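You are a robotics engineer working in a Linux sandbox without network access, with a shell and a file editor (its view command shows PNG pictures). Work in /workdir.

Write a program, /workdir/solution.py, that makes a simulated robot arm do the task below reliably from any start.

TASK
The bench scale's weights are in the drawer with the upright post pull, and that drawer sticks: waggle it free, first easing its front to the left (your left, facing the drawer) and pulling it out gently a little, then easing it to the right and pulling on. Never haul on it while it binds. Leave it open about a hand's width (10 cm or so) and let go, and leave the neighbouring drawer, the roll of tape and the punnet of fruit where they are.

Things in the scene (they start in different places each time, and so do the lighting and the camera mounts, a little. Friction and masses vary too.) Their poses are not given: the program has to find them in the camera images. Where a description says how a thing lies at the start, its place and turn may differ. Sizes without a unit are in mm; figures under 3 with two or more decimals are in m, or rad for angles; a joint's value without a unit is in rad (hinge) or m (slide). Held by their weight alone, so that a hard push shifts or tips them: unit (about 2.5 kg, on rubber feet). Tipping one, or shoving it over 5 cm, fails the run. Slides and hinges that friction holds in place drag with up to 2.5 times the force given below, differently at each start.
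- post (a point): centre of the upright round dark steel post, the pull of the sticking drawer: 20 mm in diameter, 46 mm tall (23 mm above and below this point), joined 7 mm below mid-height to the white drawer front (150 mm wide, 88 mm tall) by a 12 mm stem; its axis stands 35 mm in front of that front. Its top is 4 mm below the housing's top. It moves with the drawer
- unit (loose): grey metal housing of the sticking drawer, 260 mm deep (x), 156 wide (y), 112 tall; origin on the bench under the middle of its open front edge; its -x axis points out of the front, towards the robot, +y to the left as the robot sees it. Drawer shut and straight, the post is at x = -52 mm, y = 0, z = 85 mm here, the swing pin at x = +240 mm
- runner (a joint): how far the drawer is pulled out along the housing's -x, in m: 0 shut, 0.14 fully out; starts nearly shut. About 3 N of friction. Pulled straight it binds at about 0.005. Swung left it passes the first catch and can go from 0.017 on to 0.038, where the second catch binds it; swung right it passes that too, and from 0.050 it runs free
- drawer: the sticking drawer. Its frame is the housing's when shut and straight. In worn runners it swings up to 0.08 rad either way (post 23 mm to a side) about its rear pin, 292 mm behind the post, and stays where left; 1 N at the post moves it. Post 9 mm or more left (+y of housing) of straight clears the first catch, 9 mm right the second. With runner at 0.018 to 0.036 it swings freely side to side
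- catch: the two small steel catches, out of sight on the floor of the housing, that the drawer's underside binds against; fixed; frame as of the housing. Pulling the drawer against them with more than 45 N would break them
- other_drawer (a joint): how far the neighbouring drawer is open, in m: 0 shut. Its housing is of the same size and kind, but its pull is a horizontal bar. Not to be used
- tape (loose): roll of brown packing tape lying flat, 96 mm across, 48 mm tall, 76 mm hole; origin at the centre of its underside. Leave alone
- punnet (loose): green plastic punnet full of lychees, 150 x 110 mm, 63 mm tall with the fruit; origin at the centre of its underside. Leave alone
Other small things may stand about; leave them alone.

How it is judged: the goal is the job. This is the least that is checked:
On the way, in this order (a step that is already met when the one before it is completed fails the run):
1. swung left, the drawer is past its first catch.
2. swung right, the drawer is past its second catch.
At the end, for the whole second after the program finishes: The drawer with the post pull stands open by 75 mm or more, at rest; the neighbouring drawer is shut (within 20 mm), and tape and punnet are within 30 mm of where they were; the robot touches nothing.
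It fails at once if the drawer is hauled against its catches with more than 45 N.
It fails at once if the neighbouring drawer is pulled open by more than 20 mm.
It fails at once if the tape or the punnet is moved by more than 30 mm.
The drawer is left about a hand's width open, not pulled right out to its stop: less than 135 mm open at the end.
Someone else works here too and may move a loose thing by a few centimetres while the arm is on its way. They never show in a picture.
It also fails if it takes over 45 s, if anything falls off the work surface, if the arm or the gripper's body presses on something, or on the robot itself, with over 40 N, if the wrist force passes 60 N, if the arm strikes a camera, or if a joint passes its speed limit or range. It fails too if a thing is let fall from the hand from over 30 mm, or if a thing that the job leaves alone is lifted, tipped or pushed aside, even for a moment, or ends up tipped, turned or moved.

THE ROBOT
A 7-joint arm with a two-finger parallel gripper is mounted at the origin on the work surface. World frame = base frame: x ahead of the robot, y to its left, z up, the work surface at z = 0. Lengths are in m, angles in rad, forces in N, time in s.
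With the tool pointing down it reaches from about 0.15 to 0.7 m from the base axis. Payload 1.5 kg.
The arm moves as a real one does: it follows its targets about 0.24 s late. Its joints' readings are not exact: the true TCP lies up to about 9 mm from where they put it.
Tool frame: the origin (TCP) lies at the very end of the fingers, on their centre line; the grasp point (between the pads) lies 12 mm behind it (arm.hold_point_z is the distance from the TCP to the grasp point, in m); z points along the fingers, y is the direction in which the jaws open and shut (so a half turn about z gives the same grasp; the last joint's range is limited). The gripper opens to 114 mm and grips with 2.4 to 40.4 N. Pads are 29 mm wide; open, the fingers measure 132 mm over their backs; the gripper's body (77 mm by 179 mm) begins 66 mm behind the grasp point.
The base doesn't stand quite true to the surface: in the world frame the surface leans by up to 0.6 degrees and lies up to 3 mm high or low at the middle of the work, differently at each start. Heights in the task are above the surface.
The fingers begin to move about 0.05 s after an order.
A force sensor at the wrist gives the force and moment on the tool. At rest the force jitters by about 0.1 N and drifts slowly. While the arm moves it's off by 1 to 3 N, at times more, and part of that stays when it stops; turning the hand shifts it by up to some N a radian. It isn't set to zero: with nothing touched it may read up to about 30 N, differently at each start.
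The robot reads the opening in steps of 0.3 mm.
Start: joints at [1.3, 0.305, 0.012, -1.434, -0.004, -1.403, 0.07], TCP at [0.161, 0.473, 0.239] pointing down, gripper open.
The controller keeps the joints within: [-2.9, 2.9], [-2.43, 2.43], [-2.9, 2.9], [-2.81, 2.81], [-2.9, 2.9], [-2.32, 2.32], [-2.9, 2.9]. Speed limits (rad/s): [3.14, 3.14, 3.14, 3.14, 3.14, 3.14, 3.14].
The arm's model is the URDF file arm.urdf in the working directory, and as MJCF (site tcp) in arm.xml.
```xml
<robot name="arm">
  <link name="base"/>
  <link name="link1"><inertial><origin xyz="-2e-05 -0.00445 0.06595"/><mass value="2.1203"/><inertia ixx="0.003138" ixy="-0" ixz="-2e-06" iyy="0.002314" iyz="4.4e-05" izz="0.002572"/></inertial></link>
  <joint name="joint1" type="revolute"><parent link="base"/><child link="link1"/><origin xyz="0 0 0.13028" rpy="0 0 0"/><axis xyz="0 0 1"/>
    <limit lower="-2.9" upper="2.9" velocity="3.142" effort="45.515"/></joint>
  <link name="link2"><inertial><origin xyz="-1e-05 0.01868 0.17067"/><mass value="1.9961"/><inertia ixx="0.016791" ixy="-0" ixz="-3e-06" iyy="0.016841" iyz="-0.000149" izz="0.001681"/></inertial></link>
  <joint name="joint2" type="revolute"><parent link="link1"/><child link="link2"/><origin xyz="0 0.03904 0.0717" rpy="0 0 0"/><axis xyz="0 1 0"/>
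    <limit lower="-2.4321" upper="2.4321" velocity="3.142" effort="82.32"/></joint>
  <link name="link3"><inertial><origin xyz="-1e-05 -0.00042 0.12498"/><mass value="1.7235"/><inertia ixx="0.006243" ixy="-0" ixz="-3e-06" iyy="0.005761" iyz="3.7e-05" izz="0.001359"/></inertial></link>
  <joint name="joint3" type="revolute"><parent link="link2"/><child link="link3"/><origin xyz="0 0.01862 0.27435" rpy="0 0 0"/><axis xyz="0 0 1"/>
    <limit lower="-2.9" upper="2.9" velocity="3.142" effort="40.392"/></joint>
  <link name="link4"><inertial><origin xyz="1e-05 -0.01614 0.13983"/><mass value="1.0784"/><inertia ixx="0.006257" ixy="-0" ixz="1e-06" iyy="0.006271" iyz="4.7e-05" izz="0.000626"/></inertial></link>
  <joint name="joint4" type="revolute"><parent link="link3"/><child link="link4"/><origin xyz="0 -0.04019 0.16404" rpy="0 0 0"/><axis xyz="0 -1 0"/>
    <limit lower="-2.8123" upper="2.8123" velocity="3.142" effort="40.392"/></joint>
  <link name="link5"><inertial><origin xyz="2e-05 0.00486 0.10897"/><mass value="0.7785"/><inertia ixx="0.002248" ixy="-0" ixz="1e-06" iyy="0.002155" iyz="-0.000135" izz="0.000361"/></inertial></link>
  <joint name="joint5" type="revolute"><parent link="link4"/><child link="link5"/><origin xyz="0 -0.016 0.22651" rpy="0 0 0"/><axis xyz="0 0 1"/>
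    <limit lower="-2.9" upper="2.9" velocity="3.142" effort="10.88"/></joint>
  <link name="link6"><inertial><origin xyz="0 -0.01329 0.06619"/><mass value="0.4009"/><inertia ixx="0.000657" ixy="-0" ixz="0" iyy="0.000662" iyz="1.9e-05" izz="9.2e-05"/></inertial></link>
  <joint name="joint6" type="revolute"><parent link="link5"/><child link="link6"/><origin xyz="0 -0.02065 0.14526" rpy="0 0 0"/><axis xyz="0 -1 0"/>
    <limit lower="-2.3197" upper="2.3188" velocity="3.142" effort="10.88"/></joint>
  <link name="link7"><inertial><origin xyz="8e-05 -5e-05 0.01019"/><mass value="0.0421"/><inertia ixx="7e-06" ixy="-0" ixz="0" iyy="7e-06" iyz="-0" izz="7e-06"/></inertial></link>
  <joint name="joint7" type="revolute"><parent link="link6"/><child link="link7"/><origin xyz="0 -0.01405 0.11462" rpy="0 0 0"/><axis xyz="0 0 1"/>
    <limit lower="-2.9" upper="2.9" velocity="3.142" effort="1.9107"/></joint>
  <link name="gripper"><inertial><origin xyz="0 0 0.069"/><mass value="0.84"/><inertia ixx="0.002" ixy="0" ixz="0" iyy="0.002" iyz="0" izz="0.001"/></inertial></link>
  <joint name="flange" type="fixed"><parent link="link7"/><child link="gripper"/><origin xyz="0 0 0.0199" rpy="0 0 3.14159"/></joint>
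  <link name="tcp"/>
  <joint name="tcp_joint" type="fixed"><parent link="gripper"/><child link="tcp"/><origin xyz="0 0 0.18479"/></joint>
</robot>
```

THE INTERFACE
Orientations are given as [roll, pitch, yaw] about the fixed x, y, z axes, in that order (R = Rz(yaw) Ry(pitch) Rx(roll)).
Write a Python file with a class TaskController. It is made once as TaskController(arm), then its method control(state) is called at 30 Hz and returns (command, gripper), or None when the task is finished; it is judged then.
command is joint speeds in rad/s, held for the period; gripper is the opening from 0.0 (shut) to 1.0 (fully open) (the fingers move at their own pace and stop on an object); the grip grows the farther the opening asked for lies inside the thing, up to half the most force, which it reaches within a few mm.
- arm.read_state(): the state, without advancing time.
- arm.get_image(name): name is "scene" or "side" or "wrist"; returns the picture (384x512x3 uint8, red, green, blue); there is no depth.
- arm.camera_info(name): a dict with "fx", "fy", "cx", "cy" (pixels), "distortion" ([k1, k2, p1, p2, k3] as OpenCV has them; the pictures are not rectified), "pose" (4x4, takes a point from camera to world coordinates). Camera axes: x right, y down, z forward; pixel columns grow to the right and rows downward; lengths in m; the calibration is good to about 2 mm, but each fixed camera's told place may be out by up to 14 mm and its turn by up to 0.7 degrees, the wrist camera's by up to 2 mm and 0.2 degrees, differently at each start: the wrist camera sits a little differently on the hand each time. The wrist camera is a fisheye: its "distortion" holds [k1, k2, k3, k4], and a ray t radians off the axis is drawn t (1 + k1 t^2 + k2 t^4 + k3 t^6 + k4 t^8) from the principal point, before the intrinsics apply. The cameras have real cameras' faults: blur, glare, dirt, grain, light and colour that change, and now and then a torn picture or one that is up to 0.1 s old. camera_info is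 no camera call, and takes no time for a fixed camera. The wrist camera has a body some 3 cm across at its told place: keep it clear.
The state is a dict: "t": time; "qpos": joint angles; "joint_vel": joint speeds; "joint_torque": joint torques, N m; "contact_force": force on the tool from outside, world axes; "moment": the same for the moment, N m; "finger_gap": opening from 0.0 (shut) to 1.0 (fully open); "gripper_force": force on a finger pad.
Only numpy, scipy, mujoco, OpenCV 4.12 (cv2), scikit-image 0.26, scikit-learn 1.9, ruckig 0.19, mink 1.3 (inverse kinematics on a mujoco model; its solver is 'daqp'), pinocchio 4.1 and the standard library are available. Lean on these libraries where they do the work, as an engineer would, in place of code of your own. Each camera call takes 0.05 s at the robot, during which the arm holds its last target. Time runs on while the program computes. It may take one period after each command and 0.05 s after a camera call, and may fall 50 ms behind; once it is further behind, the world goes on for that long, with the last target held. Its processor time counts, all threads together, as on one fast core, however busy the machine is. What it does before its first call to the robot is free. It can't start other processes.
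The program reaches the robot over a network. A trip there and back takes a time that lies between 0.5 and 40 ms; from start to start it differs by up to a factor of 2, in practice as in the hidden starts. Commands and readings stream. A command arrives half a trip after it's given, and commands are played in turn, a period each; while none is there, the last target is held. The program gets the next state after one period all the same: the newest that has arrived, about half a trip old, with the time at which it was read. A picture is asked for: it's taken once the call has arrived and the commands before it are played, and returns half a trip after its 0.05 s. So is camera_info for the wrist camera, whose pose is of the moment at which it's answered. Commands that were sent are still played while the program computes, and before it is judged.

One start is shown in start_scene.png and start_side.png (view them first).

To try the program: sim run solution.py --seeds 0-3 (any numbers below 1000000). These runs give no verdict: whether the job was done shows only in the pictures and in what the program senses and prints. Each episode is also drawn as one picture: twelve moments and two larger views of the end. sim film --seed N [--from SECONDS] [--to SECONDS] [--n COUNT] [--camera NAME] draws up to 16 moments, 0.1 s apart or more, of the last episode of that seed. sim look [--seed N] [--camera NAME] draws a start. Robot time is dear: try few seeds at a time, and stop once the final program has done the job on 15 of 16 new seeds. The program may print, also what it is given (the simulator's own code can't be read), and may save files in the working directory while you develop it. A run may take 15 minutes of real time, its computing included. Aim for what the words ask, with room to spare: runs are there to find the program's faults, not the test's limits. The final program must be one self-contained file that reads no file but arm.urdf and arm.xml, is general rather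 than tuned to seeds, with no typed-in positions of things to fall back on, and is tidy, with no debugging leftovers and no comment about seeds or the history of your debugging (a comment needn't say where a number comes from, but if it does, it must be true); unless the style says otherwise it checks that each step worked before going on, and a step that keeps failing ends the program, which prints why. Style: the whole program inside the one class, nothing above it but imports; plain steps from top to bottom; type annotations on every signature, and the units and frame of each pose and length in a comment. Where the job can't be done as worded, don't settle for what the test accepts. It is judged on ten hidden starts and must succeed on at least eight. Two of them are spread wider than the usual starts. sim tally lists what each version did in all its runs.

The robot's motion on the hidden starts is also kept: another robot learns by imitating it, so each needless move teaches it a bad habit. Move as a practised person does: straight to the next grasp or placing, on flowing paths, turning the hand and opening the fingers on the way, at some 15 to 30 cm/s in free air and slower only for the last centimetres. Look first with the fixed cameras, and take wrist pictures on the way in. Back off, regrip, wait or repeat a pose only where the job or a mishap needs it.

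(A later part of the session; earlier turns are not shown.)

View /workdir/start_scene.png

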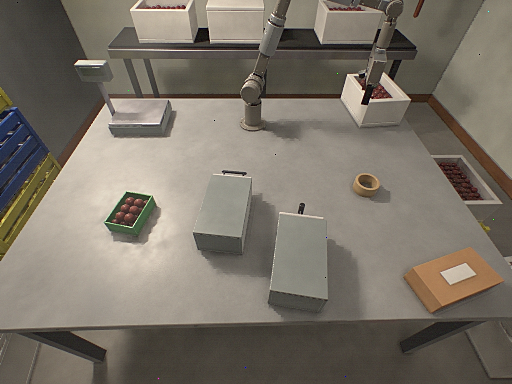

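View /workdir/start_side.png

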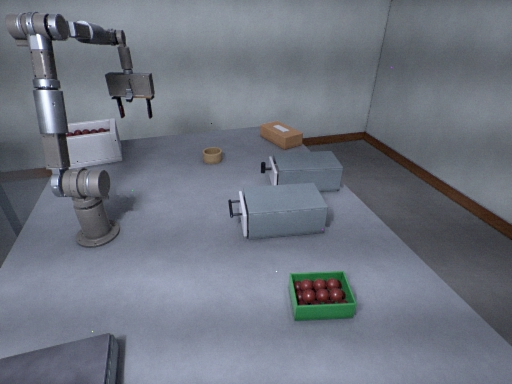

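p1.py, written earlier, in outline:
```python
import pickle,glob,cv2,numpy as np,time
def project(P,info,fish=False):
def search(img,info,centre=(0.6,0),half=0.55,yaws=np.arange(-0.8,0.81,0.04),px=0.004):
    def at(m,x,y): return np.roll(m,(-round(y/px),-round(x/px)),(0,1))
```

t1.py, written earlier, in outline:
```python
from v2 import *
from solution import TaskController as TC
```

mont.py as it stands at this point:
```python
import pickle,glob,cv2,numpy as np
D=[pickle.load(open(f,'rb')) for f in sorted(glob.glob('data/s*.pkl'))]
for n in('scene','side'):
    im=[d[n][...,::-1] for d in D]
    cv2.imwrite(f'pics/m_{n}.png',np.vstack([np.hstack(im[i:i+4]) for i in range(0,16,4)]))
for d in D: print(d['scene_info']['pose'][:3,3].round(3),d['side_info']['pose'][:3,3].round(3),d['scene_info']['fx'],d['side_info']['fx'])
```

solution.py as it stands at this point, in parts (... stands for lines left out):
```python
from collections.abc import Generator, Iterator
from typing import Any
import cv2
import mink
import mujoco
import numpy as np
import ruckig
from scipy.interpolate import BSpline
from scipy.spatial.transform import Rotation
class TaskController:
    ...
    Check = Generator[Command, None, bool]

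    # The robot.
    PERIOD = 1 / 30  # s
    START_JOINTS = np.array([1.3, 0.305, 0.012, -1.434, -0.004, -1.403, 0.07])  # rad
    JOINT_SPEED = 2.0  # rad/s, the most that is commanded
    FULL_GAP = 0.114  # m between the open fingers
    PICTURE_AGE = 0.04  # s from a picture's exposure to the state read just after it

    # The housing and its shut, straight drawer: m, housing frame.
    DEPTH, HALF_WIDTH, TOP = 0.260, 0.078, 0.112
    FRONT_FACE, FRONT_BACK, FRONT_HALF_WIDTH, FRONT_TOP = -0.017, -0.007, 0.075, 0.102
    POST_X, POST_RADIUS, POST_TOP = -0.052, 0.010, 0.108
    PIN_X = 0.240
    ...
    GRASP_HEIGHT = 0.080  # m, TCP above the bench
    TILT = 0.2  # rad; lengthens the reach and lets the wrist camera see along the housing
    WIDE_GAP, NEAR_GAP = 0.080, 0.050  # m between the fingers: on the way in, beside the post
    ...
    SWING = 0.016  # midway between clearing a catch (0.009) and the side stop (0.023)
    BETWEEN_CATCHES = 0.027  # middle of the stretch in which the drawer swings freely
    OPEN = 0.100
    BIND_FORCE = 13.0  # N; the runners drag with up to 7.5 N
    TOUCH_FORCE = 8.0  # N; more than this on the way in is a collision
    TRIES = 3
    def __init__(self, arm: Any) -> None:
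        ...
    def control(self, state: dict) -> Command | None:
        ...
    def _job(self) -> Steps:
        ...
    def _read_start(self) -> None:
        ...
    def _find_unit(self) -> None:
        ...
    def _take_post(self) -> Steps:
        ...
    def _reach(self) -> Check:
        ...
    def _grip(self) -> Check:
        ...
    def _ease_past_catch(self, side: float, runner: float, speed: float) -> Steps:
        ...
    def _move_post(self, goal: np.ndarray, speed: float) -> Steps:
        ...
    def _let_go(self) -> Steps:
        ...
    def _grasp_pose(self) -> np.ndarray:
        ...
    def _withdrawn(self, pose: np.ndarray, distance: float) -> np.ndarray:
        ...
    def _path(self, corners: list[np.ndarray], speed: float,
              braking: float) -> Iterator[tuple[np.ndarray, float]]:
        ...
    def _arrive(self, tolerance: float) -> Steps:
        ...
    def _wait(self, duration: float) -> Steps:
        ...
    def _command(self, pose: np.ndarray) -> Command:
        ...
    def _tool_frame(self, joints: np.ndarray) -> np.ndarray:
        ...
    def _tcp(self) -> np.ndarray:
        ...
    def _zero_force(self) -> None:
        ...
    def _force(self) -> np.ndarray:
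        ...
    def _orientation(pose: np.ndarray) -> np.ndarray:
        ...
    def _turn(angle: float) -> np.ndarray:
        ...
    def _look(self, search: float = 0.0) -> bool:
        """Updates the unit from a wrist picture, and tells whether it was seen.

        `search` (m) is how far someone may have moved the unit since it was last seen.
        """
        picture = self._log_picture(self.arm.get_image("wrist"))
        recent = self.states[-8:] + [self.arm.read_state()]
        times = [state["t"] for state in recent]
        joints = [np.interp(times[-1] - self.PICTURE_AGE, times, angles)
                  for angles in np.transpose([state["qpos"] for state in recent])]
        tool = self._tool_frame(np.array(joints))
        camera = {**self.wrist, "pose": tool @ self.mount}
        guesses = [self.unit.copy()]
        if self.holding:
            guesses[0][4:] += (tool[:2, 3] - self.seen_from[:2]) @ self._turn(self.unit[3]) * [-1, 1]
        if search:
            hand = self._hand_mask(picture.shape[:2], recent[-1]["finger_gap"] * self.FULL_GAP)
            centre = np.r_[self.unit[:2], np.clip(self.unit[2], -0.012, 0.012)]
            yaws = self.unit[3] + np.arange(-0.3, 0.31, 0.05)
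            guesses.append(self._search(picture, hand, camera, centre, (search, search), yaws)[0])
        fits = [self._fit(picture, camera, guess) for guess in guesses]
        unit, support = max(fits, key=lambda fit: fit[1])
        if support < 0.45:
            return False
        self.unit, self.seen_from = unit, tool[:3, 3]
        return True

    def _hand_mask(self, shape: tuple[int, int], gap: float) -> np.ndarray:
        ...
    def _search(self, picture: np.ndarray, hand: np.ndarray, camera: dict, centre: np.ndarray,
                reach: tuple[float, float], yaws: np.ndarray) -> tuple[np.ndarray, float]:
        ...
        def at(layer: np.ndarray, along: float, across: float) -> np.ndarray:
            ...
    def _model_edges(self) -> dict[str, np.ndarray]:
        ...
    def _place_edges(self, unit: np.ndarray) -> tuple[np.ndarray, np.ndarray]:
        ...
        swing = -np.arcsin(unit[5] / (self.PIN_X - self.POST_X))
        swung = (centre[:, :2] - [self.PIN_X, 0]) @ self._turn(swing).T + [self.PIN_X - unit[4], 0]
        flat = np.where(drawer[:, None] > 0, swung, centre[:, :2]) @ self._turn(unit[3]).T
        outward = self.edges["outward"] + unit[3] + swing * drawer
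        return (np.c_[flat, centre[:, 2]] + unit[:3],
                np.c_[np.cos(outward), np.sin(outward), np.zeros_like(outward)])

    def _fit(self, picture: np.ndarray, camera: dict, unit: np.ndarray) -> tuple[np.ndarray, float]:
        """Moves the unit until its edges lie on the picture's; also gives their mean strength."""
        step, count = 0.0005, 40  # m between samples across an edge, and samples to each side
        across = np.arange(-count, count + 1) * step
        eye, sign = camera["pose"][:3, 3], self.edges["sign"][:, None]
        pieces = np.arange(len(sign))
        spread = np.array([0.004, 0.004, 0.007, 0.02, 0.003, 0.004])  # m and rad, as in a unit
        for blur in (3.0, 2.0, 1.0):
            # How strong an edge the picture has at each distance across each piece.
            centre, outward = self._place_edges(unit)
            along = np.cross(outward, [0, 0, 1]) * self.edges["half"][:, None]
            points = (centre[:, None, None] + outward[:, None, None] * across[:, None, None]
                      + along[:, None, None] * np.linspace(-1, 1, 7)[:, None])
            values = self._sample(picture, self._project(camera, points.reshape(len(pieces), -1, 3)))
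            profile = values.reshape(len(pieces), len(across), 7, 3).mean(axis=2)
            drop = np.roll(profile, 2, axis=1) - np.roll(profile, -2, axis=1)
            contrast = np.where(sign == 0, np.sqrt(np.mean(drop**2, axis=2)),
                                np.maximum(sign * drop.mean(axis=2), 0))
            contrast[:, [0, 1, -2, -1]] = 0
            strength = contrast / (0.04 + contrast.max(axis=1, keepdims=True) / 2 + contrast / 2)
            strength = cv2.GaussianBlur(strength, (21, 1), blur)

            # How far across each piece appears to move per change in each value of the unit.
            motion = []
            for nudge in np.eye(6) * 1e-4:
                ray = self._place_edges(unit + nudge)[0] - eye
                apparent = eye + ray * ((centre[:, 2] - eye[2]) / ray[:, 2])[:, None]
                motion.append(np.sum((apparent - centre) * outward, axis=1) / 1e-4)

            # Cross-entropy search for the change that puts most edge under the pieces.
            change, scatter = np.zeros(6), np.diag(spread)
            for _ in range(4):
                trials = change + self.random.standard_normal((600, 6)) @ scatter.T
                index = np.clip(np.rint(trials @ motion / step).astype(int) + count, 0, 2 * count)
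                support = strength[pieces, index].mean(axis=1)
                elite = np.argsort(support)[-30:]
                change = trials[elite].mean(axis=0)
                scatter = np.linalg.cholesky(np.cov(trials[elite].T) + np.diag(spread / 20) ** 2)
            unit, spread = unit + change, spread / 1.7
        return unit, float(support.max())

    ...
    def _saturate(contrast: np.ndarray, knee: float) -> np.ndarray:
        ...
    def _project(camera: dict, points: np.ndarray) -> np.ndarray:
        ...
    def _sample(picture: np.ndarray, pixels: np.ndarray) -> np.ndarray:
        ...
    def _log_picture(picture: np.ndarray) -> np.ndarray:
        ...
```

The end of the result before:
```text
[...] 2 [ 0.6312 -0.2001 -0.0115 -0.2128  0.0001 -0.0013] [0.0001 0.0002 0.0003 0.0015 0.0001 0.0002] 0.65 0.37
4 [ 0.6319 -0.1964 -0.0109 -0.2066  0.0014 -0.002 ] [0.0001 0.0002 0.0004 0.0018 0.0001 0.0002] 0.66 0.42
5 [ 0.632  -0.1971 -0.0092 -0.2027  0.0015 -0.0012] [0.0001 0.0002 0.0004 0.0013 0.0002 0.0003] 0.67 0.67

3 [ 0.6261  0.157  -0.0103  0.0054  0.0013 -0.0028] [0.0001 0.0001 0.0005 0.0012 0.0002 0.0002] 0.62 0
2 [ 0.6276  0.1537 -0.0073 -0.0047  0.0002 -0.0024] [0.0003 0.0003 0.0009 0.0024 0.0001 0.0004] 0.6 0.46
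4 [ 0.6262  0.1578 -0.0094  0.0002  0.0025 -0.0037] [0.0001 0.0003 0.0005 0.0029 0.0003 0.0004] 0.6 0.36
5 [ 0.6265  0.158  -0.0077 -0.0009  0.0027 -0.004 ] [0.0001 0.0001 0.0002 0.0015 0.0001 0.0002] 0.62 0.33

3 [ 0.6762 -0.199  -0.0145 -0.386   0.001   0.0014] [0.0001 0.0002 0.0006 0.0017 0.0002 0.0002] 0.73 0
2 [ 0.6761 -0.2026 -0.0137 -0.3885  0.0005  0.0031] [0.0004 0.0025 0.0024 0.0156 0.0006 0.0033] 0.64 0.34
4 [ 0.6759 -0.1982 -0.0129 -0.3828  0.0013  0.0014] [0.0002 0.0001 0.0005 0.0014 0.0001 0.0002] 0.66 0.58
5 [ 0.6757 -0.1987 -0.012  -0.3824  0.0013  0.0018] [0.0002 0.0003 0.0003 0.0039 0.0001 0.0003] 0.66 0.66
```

```bash
cd /workdir; python - <<'E'
s=open('solution.py').read()
s=s.replace('''                support = strength[pieces, index].mean(axis=1)
''','''                runner, side = (unit + trials)[:, 4:].T
                beyond_travel = np.maximum(-0.002 - runner, 0) + np.maximum(abs(side) - 0.025, 0)
                support = strength[pieces, index].mean(axis=1) - 50 * beyond_travel
''').replace("PICTURE_AGE = 0.04","PICTURE_AGE = 0.06")
open('solution.py','w').write(s)
E
cat > dbg_tail.py <<'E'

import pickle, os, time
Base=TaskController
class Spy:
    def __init__(s,arm): s.a=arm;s.last=None
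    def __getattr__(s,n): return getattr(s.a,n)
    def get_image(s,n): s.last=s.a.get_image(n);return s.last
class TaskController(Base):
    def __init__(s,arm):
        super().__init__(Spy(arm));s.log=[];s.looks=[];s.fits=[];s.scenes=[]
    def _fit(s,p,cam,u):
        r=super()._fit(p,cam,u);s.fits.append((cam,u.copy(),r));return r
    def _find_unit(s):
        try: super()._find_unit()
        finally: s.scenes.append((s.arm.last,s.arm.camera_info('scene'),s.unit.copy()));print('scene',s.unit.round(3))
    def _look(s,search=0.):
        s.fits=[];t=time.process_time();r=super()._look(search)
        print('%.2f'%s.states[-1]['t'],'look',int(r),(s.unit*1000).round(1),[round(f[2][1],2) for f in s.fits],'off',((s.seen_from-s._grasp_pose()[:3])*1000).round(1),'F',s._force().round(1))
        s.looks.append((s.arm.last,s.fits,s.unit.copy(),s.states[-1]));return r
    def control(s,st):
        np.set_printoptions(suppress=True,linewidth=200)
        r=super().control(st)
        s.log.append((st,s.pose.copy(),s._tcp(),s._force(),s.holding,s.target.q.copy(),r))
        if r is None:
            H=np.array([l[3] for l in s.log if l[4]])
            if len(H): print('Fmin',H.min(0).round(1),'Fmax',H.max(0).round(1))
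            n='runs/%d.pkl'%(time.time_ns()%10**15);print(n)
            pickle.dump(dict(log=s.log,looks=s.looks,scenes=s.scenes,mount=s.mount),open(n,'wb'))
        return r
E
mkdir -p runs; cat solution.py dbg_tail.py > dbg.py; sim run dbg.py --seeds 0-2
```

```text
seed 0: ran (11.11 s)
  peaks (forces smoothed over 0.04 s; joint_speed as a share of its limit): {'wrist_N': 4.74, 'joint_speed': 0.25}
  printed:
    scene [0.605 0.114 0.    0.16  0.    0.   ]
    2.12 look 1 [607.5 108.5   2.5 169.8   0.1  -2.2] [0.61, 0.61] off [-90.9  61.3 130.4] F [ 4.8  2.4 -6.3]
    2.52 look 1 [609.4 105.9  -1.6 165.7  -0.3  -1.1] [0.65, 0.65] off [-39.9  12.3 114.9] F [-0.4 -1.   0.2]
    2.81 look 1 [610.7 105.3  -1.6 165.5   0.1  -1.7] [0.64, 0.64] off [-18.    1.3  81.3] F [ 1.1  0.1 -0.8]
    4.10 look 1 [611.6 105.3  -2.4 167.6   1.1  -1.5] [0.59] off [0.1 0.1 1.2] F [-0.6 -0.3  0.9]
    5.10 look 1 [611.5 104.8  -2.4 169.3   1.   13.2] [0.62] off [0.1 0.5 1. ] F [ 0.5 -2.2 -0.5]
    6.12 look 1 [611.4 104.6  -2.4 170.6  23.6  16.4] [0.61] off [-0.3  0.4  0.8] F [ 3.6 -1.  -0.8]
    7.22 look 1 [611.6 104.8  -2.9 176.1  26.7 -12.5] [0.54] off [-1.  -0.2  0.9] F [ 1.   2.3 -0.2]
    8.68 look 1 [608.9 104.5  -4.1 158.2  95.2 -18.6] [0.48] off [-0.5 -0.1  2.7] F [ 2.9  1.4 -1.6]
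    Done: the drawer stands 95 mm open.
    Fmin [-0.4 -2.5 -2.2] Fmax [4.4 3.4 0.9]
    runs/214048298306931.pkl
seed 1: ran (12.21 s, 0.05 s of it while the program computed)
  peaks (forces smoothed over 0.04 s; joint_speed as a share of its limit): {'wrist_N': 5.76, 'joint_speed': 0.23}
  printed:
    scene [ 0.653 -0.196  0.    -0.2    0.     0.   ]
    3.08 look 1 [ 629.8 -198.1   -9.6 -204.6   -0.2   -0.6] [0.31, 0.55] off [-48.9  75.7 142.6] F [-3.3 -5.  -2.9]
    3.48 look 1 [ 631.5 -195.    -9.9 -209.4    1.1   -2.4] [0.66, 0.66] off [-17.7  16.3 119.4] F [1.2 0.5 1.8]
    3.77 look 1 [ 631.7 -196.9   -8.6 -203.4    1.    -1.2] [0.64, 0.64] off [-13.5   3.1  79.3] F [-0.2  0.6 -0.8]
    5.06 look 1 [ 632.7 -196.9   -7.7 -202.1    1.6   -0.5] [0.64] off [-0.6 -1.3 -0.4] F [-0.4 -0.9  0.7]
    6.03 look 1 [ 632.4 -196.7   -7.6 -206.5    1.3   13.3] [0.63] off [-1.1 -1.1 -2.5] F [-1.2 -1.4  1.2]
    7.15 look 1 [ 631.2 -196.9   -7.6 -205.    24.    18.1] [0.6] off [-0.8 -1.2 -0.6] F [ 3.9 -1.5 -1.3]
    8.22 look 1 [ 631.6 -195.5   -7.6 -206.8   26.4  -14.5] [0.63] off [-2.  -1.5 -0.7] F [ 2.5  2.4 -1.1]
    9.78 look 1 [ 628.7 -195.    -7.1 -204.8   94.3  -17. ] [0.57] off [-2.2 -1.5 -1.5] F [ 4.9  1.5 -0.6]
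    Done: the drawer stands 94 mm open.
    Fmin [-1.2 -3.1 -2.5] Fmax [6.5 2.9 1.2]
    runs/214049594163874.pkl
seed 2: ran (11.51 s)
  peaks (forces smoothed over 0.04 s; joint_speed as a share of its limit): {'wrist_N': 5.44, 'joint_speed': 0.24}
  printed:
    scene [0.688 0.089 0.    0.12  0.    0.   ]
    2.40 look 1 [679.5  74.6  -2.  131.6   1.2  -2. ] [0.76, 0.76] off [-81.6  67.  134.7] F [-2.2 -1.6 -5.9]
    2.80 look 1 [680.6  74.   -6.  136.8   1.3  -0.5] [0.79, 0.77] off [-31.7  17.  117. ] F [-0.6  0.4 -1.5]
    3.09 look 1 [681.4  73.5  -6.  136.3   1.5  -1.2] [0.78, 0.78] off [-16.2   1.9  81.9] F [-0.  -0.8  1.3]
    4.38 look 1 [682.6  73.7  -6.5 137.6   2.   -1.2] [0.73] off [-0.6 -0.2  0.9] F [-0.2  0.4 -0.2]
    5.41 look 1 [682.5  73.3  -6.3 139.4   2.   13.3] [0.75] off [-0.6  0.1  0.2] F [-0.3 -1.7  0.2]
    6.51 look 1 [682.5  73.1  -6.5 139.5  25.2  18.7] [0.72] off [-0.8 -0.   0.4] F [ 4.2 -0.5 -0.9]
    7.58 look 1 [682.8  73.9  -6.5 139.   27.  -13.9] [0.71] off [-1.8 -0.4  0.9] F [ 3.2  2.5 -1.4]
    9.07 look 1 [682.2  73.6  -6.2 130.8  96.6 -18.2] [0.64] off [-1.8 -0.1  0.2] F [ 3.6  2.3 -1.5]
    Done: the drawer stands 97 mm open.
    Fmin [-0.6 -2.6 -2.7] Fmax [5.4 2.9 1. ]
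    runs/214048606756083.pkl
seed 0 drawn, picture: /workdir/pics/film_25_0.png
seed 1 drawn, picture: /workdir/pics/film_25_1.png
seed 2 drawn, picture: /workdir/pics/film_25_2.png
3 run
```

```bash
cd /workdir; cat > rv.py <<'E'
import sys,pickle,glob,cv2,numpy as np
from p1 import project
from solution import TaskController as TC
c=TC(None)
def overlay(im,cam,u,S=1.5):
    o=cv2.resize(cv2.normalize(im,None,0,255,cv2.NORM_MINMAX)[...,::-1],None,fx=S,fy=S,interpolation=cv2.INTER_CUBIC)
    ce,n=c._place_edges(u)
    for p in (project(ce,cam,True)+.5)*S-.5: cv2.circle(o,(int(p[0]*16),int(p[1]*16)),18,(0,0,255),-1,cv2.LINE_AA,4)
    return o[:440,130:640]
def plot(R):
    L=R['log'];t=np.array([l[0]['t'] for l in L]);P=np.array([l[2] for l in L]);F=np.array([l[3] for l in L]);g=np.array([l[0]['finger_gap'] for l in L])
    v=np.r_[0,np.linalg.norm(np.diff(P,axis=0),axis=1)/np.maximum(np.diff(t),1e-3)]
    o=np.full((300,2040,3),255,np.uint8)
    for s in range(20):cv2.line(o,(int(s*2040/t[-1]),0),(int(s*2040/t[-1]),300),(220,)*3)
    for y,col in((v*900,(0,0,0)),(150+F[:,0]*10,(0,0,255)),(150+F[:,1]*10,(0,160,0)),(150+F[:,2]*10,(255,0,0)),(g*280,(0,160,255))):
        cv2.polylines(o,[np.c_[t*2040/t[-1],295-y].astype(np.int32)],False,col,1,cv2.LINE_AA)
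    return o
if __name__=='__main__':
  rows=[]
  for fn in sys.argv[1:]:
    R=pickle.load(open(fn,'rb'));ims=[]
    for im,fits,u,st in R['looks']:
        f=max(fits,key=lambda f:f[2][1]);ims.append(overlay(im,f[0],f[2][0]))
    while len(ims)%4: ims.append(ims[0]*0)
    rows+=[np.hstack(ims[i:i+4]) for i in range(0,len(ims),4)]+[plot(R)]
  cv2.imwrite('pics/z.png',np.vstack(rows))
E
python rv.py runs/214048298306931.pkl runs/214049594163874.pkl
```

View /workdir/pics/z.png

View /workdir/pics/film_25_2.png

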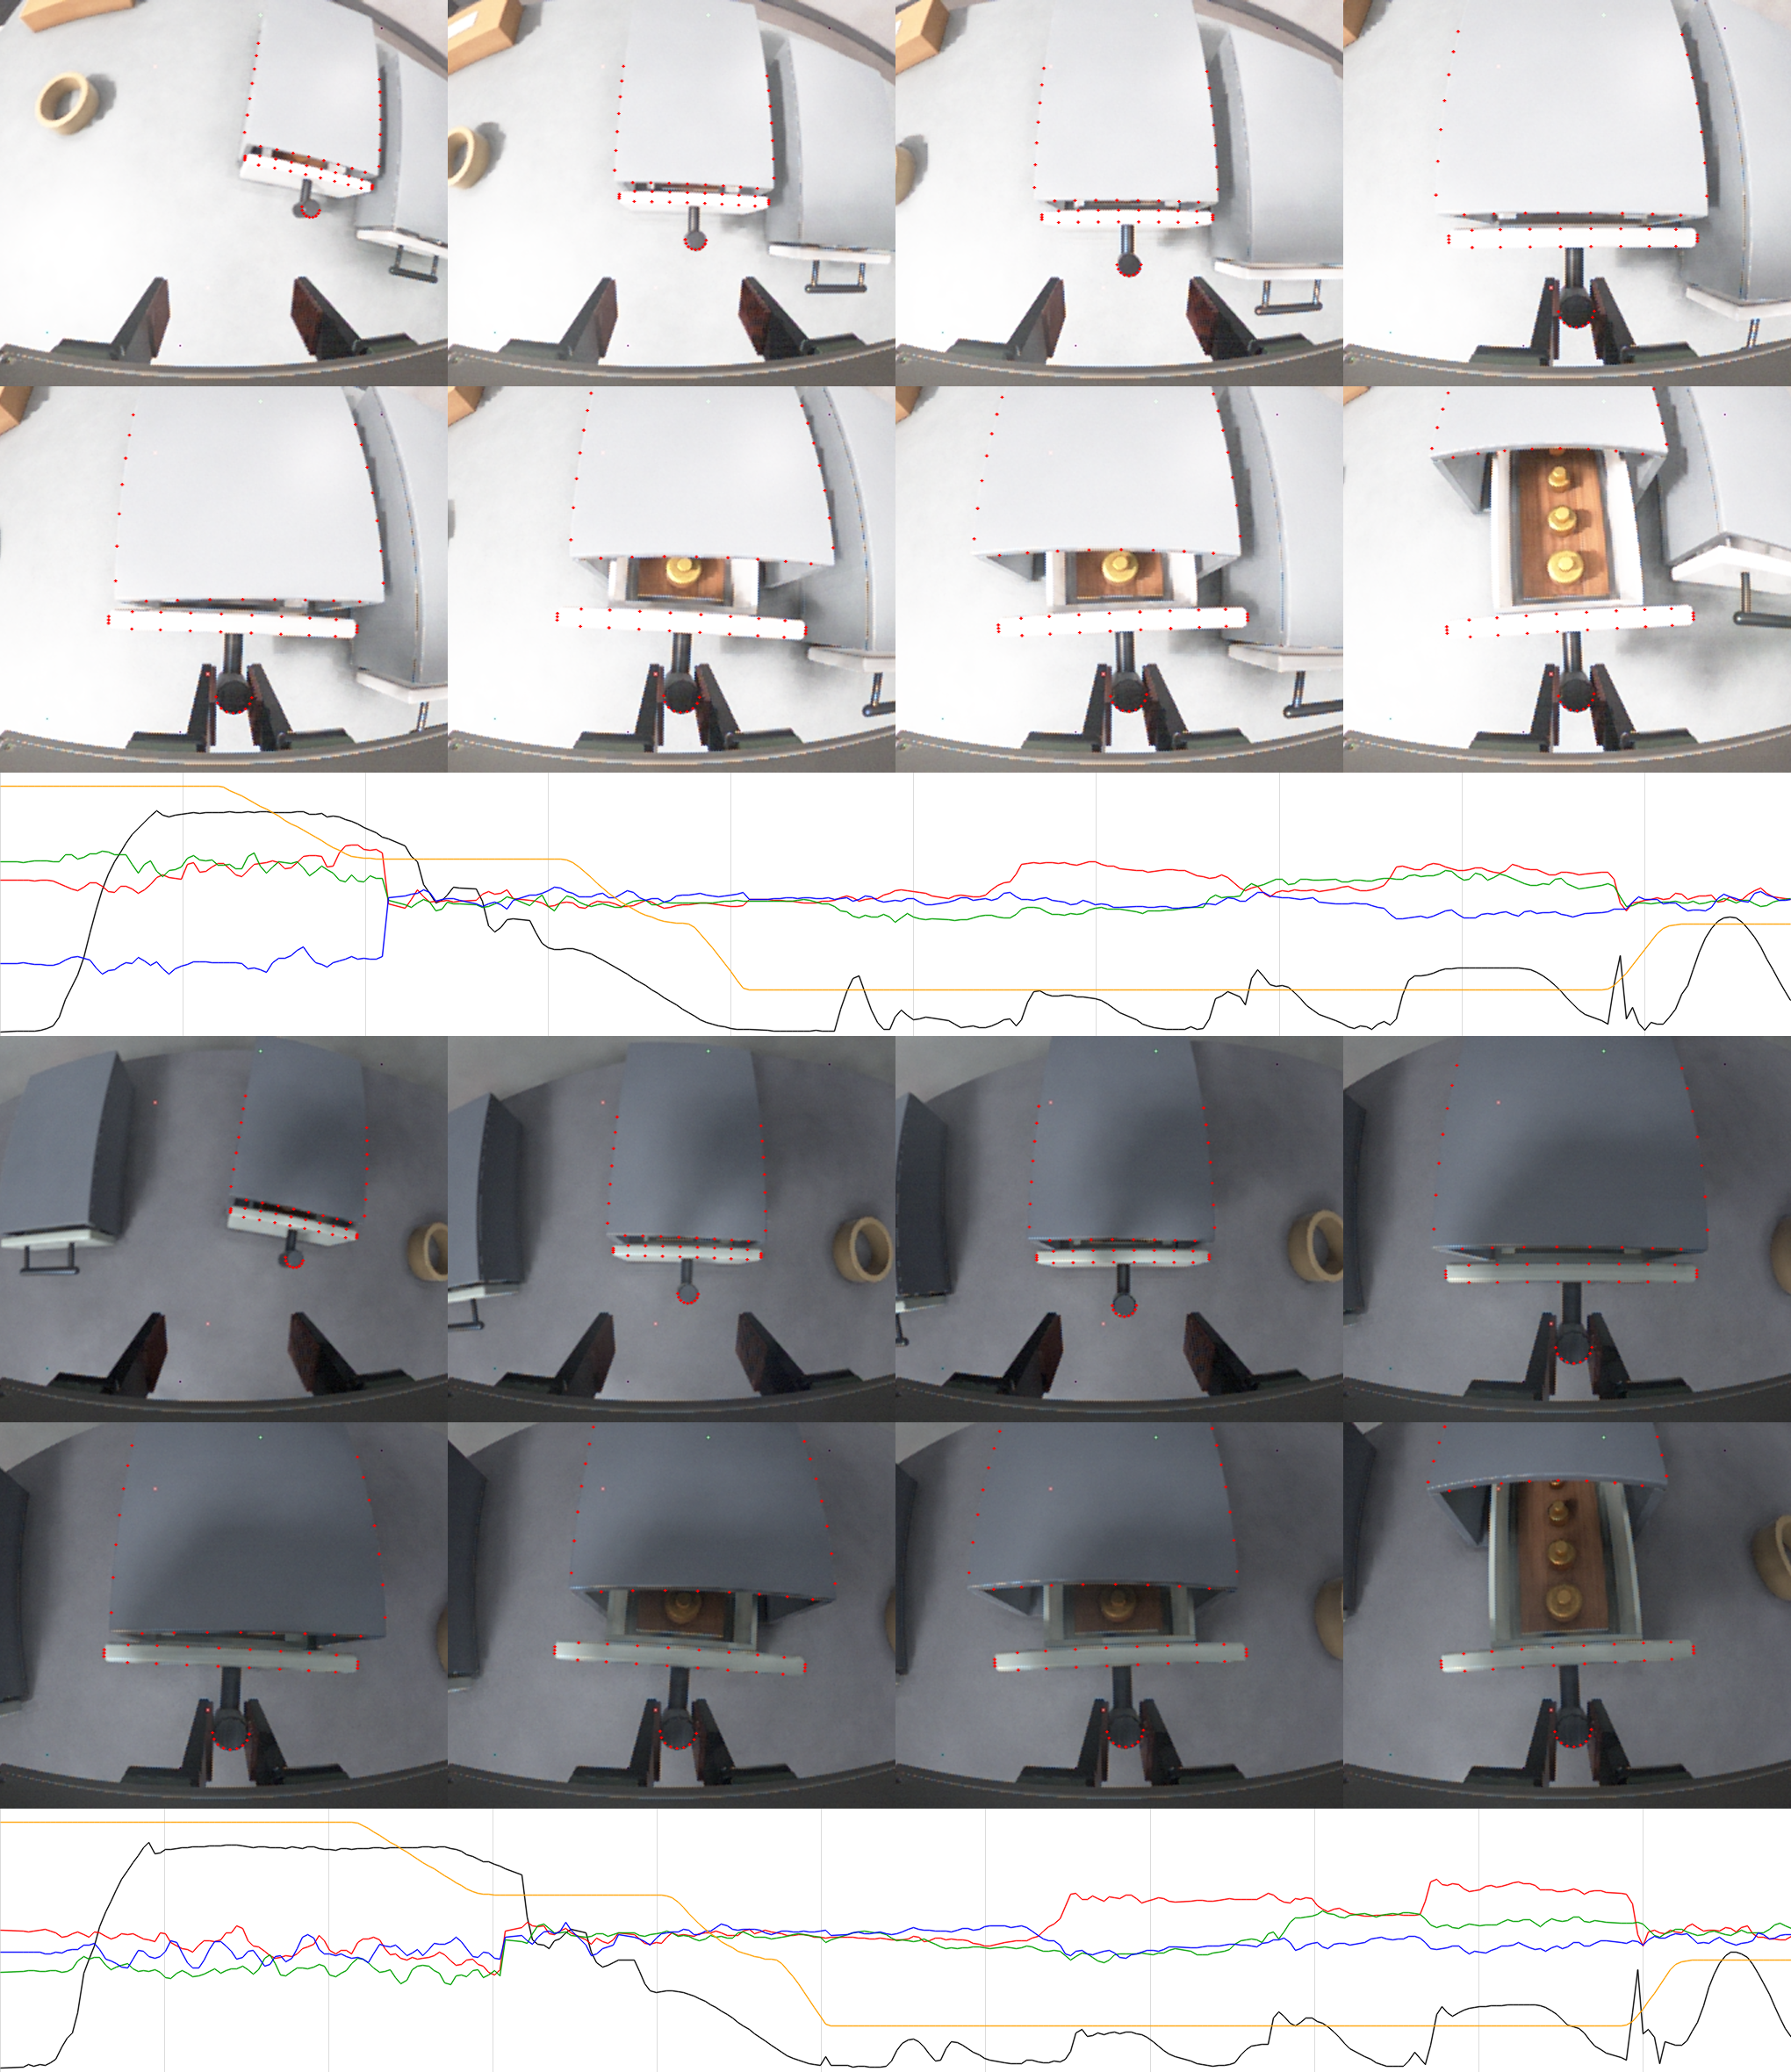

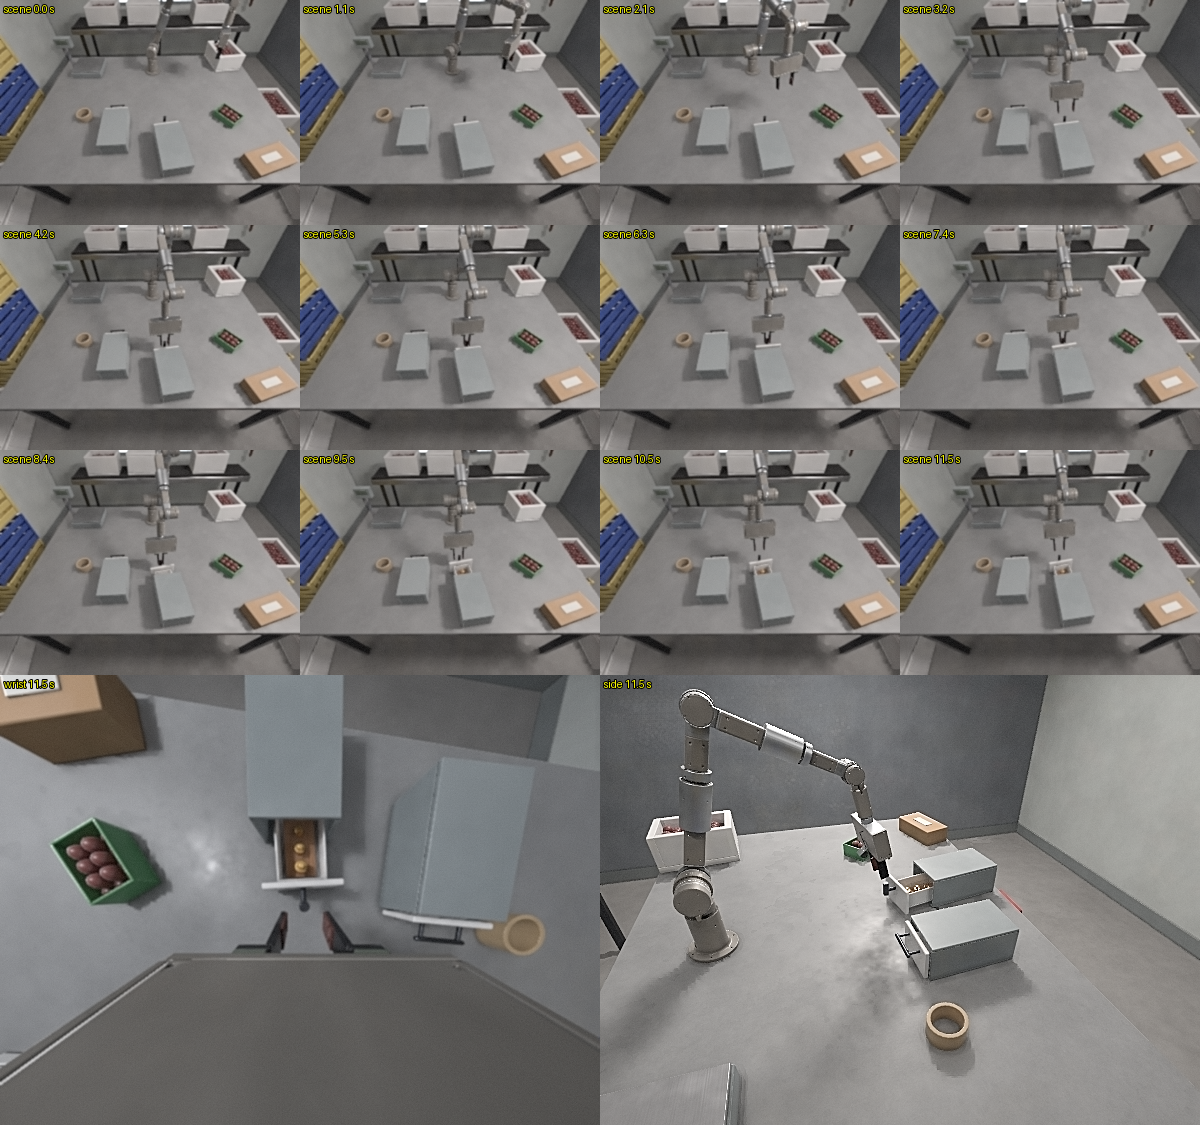

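```bash
cd /workdir; python - <<'E'
s=open('solution.py').read()
s=s.replace('''    def _fit(self, picture: np.ndarray, camera: dict, unit: np.ndarray) -> tuple[np.ndarray, float]:
        """Moves the unit until its edges lie on the picture's; also gives their mean strength."""''','''    def _fit(self, picture: np.ndarray, camera: dict,
             unit: np.ndarray) -> tuple[np.ndarray, float, float]:
        """Moves the unit until its edges lie on the picture's.

        Also gives the mean strength (0 to 1) of all edges in view, and that of the post's.
        """''')
s=s.replace('''            values = self._sample(picture, self._project(camera, points.reshape(len(pieces), -1, 3)))
''','''            pixels = self._project(camera, points.reshape(len(pieces), -1, 3))
            in_view = ((pixels >= 0) & (pixels < picture.shape[1::-1])).all(axis=(1, 2))
            values = self._sample(picture, pixels)
''')
s=s.replace("strength = cv2.GaussianBlur(strength, (21, 1), blur)","strength = cv2.GaussianBlur(strength, (21, 1), blur) * in_view[:, None]")
s=s.replace("        return unit, float(support.max())","""        found = strength[pieces, index[elite[-1]]]
        return unit, found.sum() / max(in_view.sum(), 30), found[self.edges["sign"] < 0].mean()""")
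s=s.replace('''        unit, support = max(fits, key=lambda fit: fit[1])
        if support < 0.45:
            return False''','''        unit, support, post = max(fits, key=lambda fit: fit[1])
        if support < (0.45 if search else 0.35) or (search and post < 0.4):
            return False''')
open('solution.py','w').write(s)
E
cat > t4.py <<'E'
from t1 import *
for fn in sorted(glob.glob('data/s*.pkl')):
    d_=pickle.load(open(fn,'rb'));o=[]
    for n in('scene','side'):
        L=c._log_picture(d_[n]);u,s=c._search(L,L[...,0]*0,d_[n+'_info'],np.array([.55,0,0]),(.28,.45),np.arange(-.8,.81,.04));o+=[u[[0,1,3]],round(s,2)]
    print(*o)
from p1 import search
for f,sd in zip(F,(2,0,4,1,3,5)):
    d_=pickle.load(open(f'data/s{sd:03d}.pkl','rb'));two=search(d_['scene'],d_['scene_info'])[:2]
    bar=max(two,key=lambda p:np.hypot(p[0]-f['est'][0],p[1]-f['est'][1]))
    c.wrist=f['info'];c.mount=np.linalg.inv(fk(f['q0']))@f['info']['pose']
    for k in range(6):
        im,a,b=f['pics'][k];cam=dict(f['info']);cam['pose']=fk(a['qpos'])@c.mount;L=c._log_picture(im);h=c._hand_mask(L.shape[:2],b['finger_gap']*.114)
        o=[]
        for p in (f['est'],bar):
            g,s=c._search(L,h,cam,np.r_[p[:2],0],(.07,.07),p[2]+np.arange(-.3,.31,.05));u,su,po=c._fit(L,cam,g);o.append(np.r_[s,su,po,cam['pose'][1,3]-p[1]].round(2))
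        print(sd,k,*o)
E
OMP_NUM_THREADS=1 python t4.py
```

```text
[0.6045 0.1141 0.16  ] 2.51 [ 0.5848 -0.0885  0.12  ] 2.34
[ 0.653  -0.1964 -0.2   ] 2.31 [ 0.6333  0.0807 -0.04  ] 2.04
[0.6883 0.0892 0.12  ] 2.61 [ 0.5711 -0.2273  0.04  ] 2.15
[0.622 0.164 0.   ] 2.54 [ 0.5637 -0.187  -0.12  ] 1.9
[ 0.5699 -0.098   0.2   ] 2.56 [ 0.6038  0.1788 -0.12  ] 2.05
[ 0.6841 -0.2001 -0.36  ] 2.59 [ 0.625   0.0539 -0.64  ] 1.67
[ 0.6841  0.1283 -0.16  ] 2.19 [ 0.6675 -0.217   0.2   ] 2.21
[ 0.5123 -0.2181 -0.28  ] 2.31 [ 0.6555  0.236  -0.04  ] 2.03
[0.6265 0.1785 0.16  ] 2.46 [ 0.6443 -0.2787 -0.44  ] 1.86
[ 0.5724 -0.2328  0.32  ] 2.56 [0.5741 0.1028 0.2   ] 2.11
[0.6775 0.1564 0.2   ] 2.49 [ 0.5962 -0.146  -0.04  ] 2.28
[0.5414 0.189  0.28  ] 2.57 [ 0.622 -0.168  0.   ] 1.63
[ 0.5548 -0.171  -0.16  ] 2.34 [0.5305 0.2573 0.2   ] 1.7
[ 0.6198 -0.1138  0.4   ] 2.49 [ 0.6005 -0.1316  0.48  ] 2.19
[ 0.5799 -0.0532 -0.04  ] 2.53 [ 0.6509  0.1985 -0.16  ] 2.21
[ 0.6445  0.2342 -0.32  ] 2.5 [ 0.6317  0.2262 -0.28  ] 1.61
2 0 [1.74 0.62 0.36 0.18] [1.05 0.28 0.01 0.49]
2 1 [1.94 0.69 0.5  0.1 ] [1.13 0.33 0.01 0.41]
2 2 [1.81 0.76 0.7  0.05] [1.07 0.26 0.02 0.35]
2 3 [2.1  0.78 0.84 0.01] [0.87 0.29 0.01 0.31]
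2 4 [2.02 0.76 0.85 0.  ] [0.91 0.23 0.04 0.31]
2 5 [1.81 0.77 0.82 0.  ] [0.88 0.22 0.04 0.31]
0 0 [1.7  0.59 0.48 0.19] [1.84 0.5  0.51 0.39]
0 1 [1.73 0.53 0.5  0.11] [1.42 0.49 0.34 0.31]
0 2 [1.92 0.63 0.6  0.05] [1.46 0.46 0.16 0.25]
0 3 [1.99 0.61 0.76 0.01] [1.29 0.4  0.07 0.21]
0 4 [1.72 0.64 0.82 0.  ] [1.51 0.36 0.02 0.2 ]
0 5 [1.79 0.66 0.85 0.  ] [1.63 0.36 0.16 0.2 ]
4 0 [1.64 0.59 0.39 0.23] [ 1.42  0.71  0.36 -0.1 ]
4 1 [1.73 0.57 0.69 0.13] [ 1.68  0.63  0.36 -0.2 ]
4 2 [1.72 0.74 0.77 0.06] [ 1.62  0.56  0.13 -0.27]
4 3 [1.82 0.75 0.77 0.01] [ 1.78  0.51  0.03 -0.32]
4 4 [1.65 0.74 0.79 0.  ] [ 1.49  0.49  0.   -0.33]
4 5 [1.64 0.78 0.77 0.  ] [ 1.65  0.47  0.   -0.33]
1 0 [1.85 0.56 0.46 0.23] [ 1.21  0.58  0.27 -0.07]
1 1 [1.59 0.53 0.5  0.13] [ 1.5   0.55  0.14 -0.16]
1 2 [1.89 0.65 0.7  0.06] [ 1.69  0.58  0.07 -0.23]
1 3 [1.92 0.73 0.79 0.01] [ 1.69  0.56  0.02 -0.28]
1 4 [1.8  0.67 0.74 0.01] [ 1.61  0.6   0.2  -0.29]
1 5 [1.76 0.67 0.75 0.01] [ 1.56  0.58  0.01 -0.29]
3 0 [1.71 0.54 0.38 0.18] [1.86 0.45 0.38 0.53]
3 1 [1.85 0.54 0.58 0.1 ] [1.57 0.37 0.33 0.45]
3 2 [1.88 0.6  0.69 0.05] [1.65 0.55 0.47 0.4 ]
3 3 [2.12 0.62 0.8  0.01] [1.62 0.48 0.13 0.36]
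3 4 [1.73 0.6  0.85 0.01] [1.57 0.29 0.61 0.36]
3 5 [1.71 0.28 0.8  0.01] [1.71 0.47 0.04 0.36]
5 0 [1.96 0.57 0.47 0.22] [ 1.45  0.58  0.25 -0.13]
5 1 [1.81 0.58 0.55 0.13] [ 1.72  0.57  0.07 -0.22]
5 2 [1.98 0.66 0.83 0.07] [ 1.68  0.57  0.05 -0.29]
5 3 [2.13 0.73 0.86 0.01] [ 1.76  0.54  0.16 -0.34]
5 4 [2.01 0.66 0.83 0.01] [ 1.3   0.43  0.26 -0.34]
5 5 [1.89 0.67 0.85 0.01] [ 1.13  0.41  0.18 -0.34]
```

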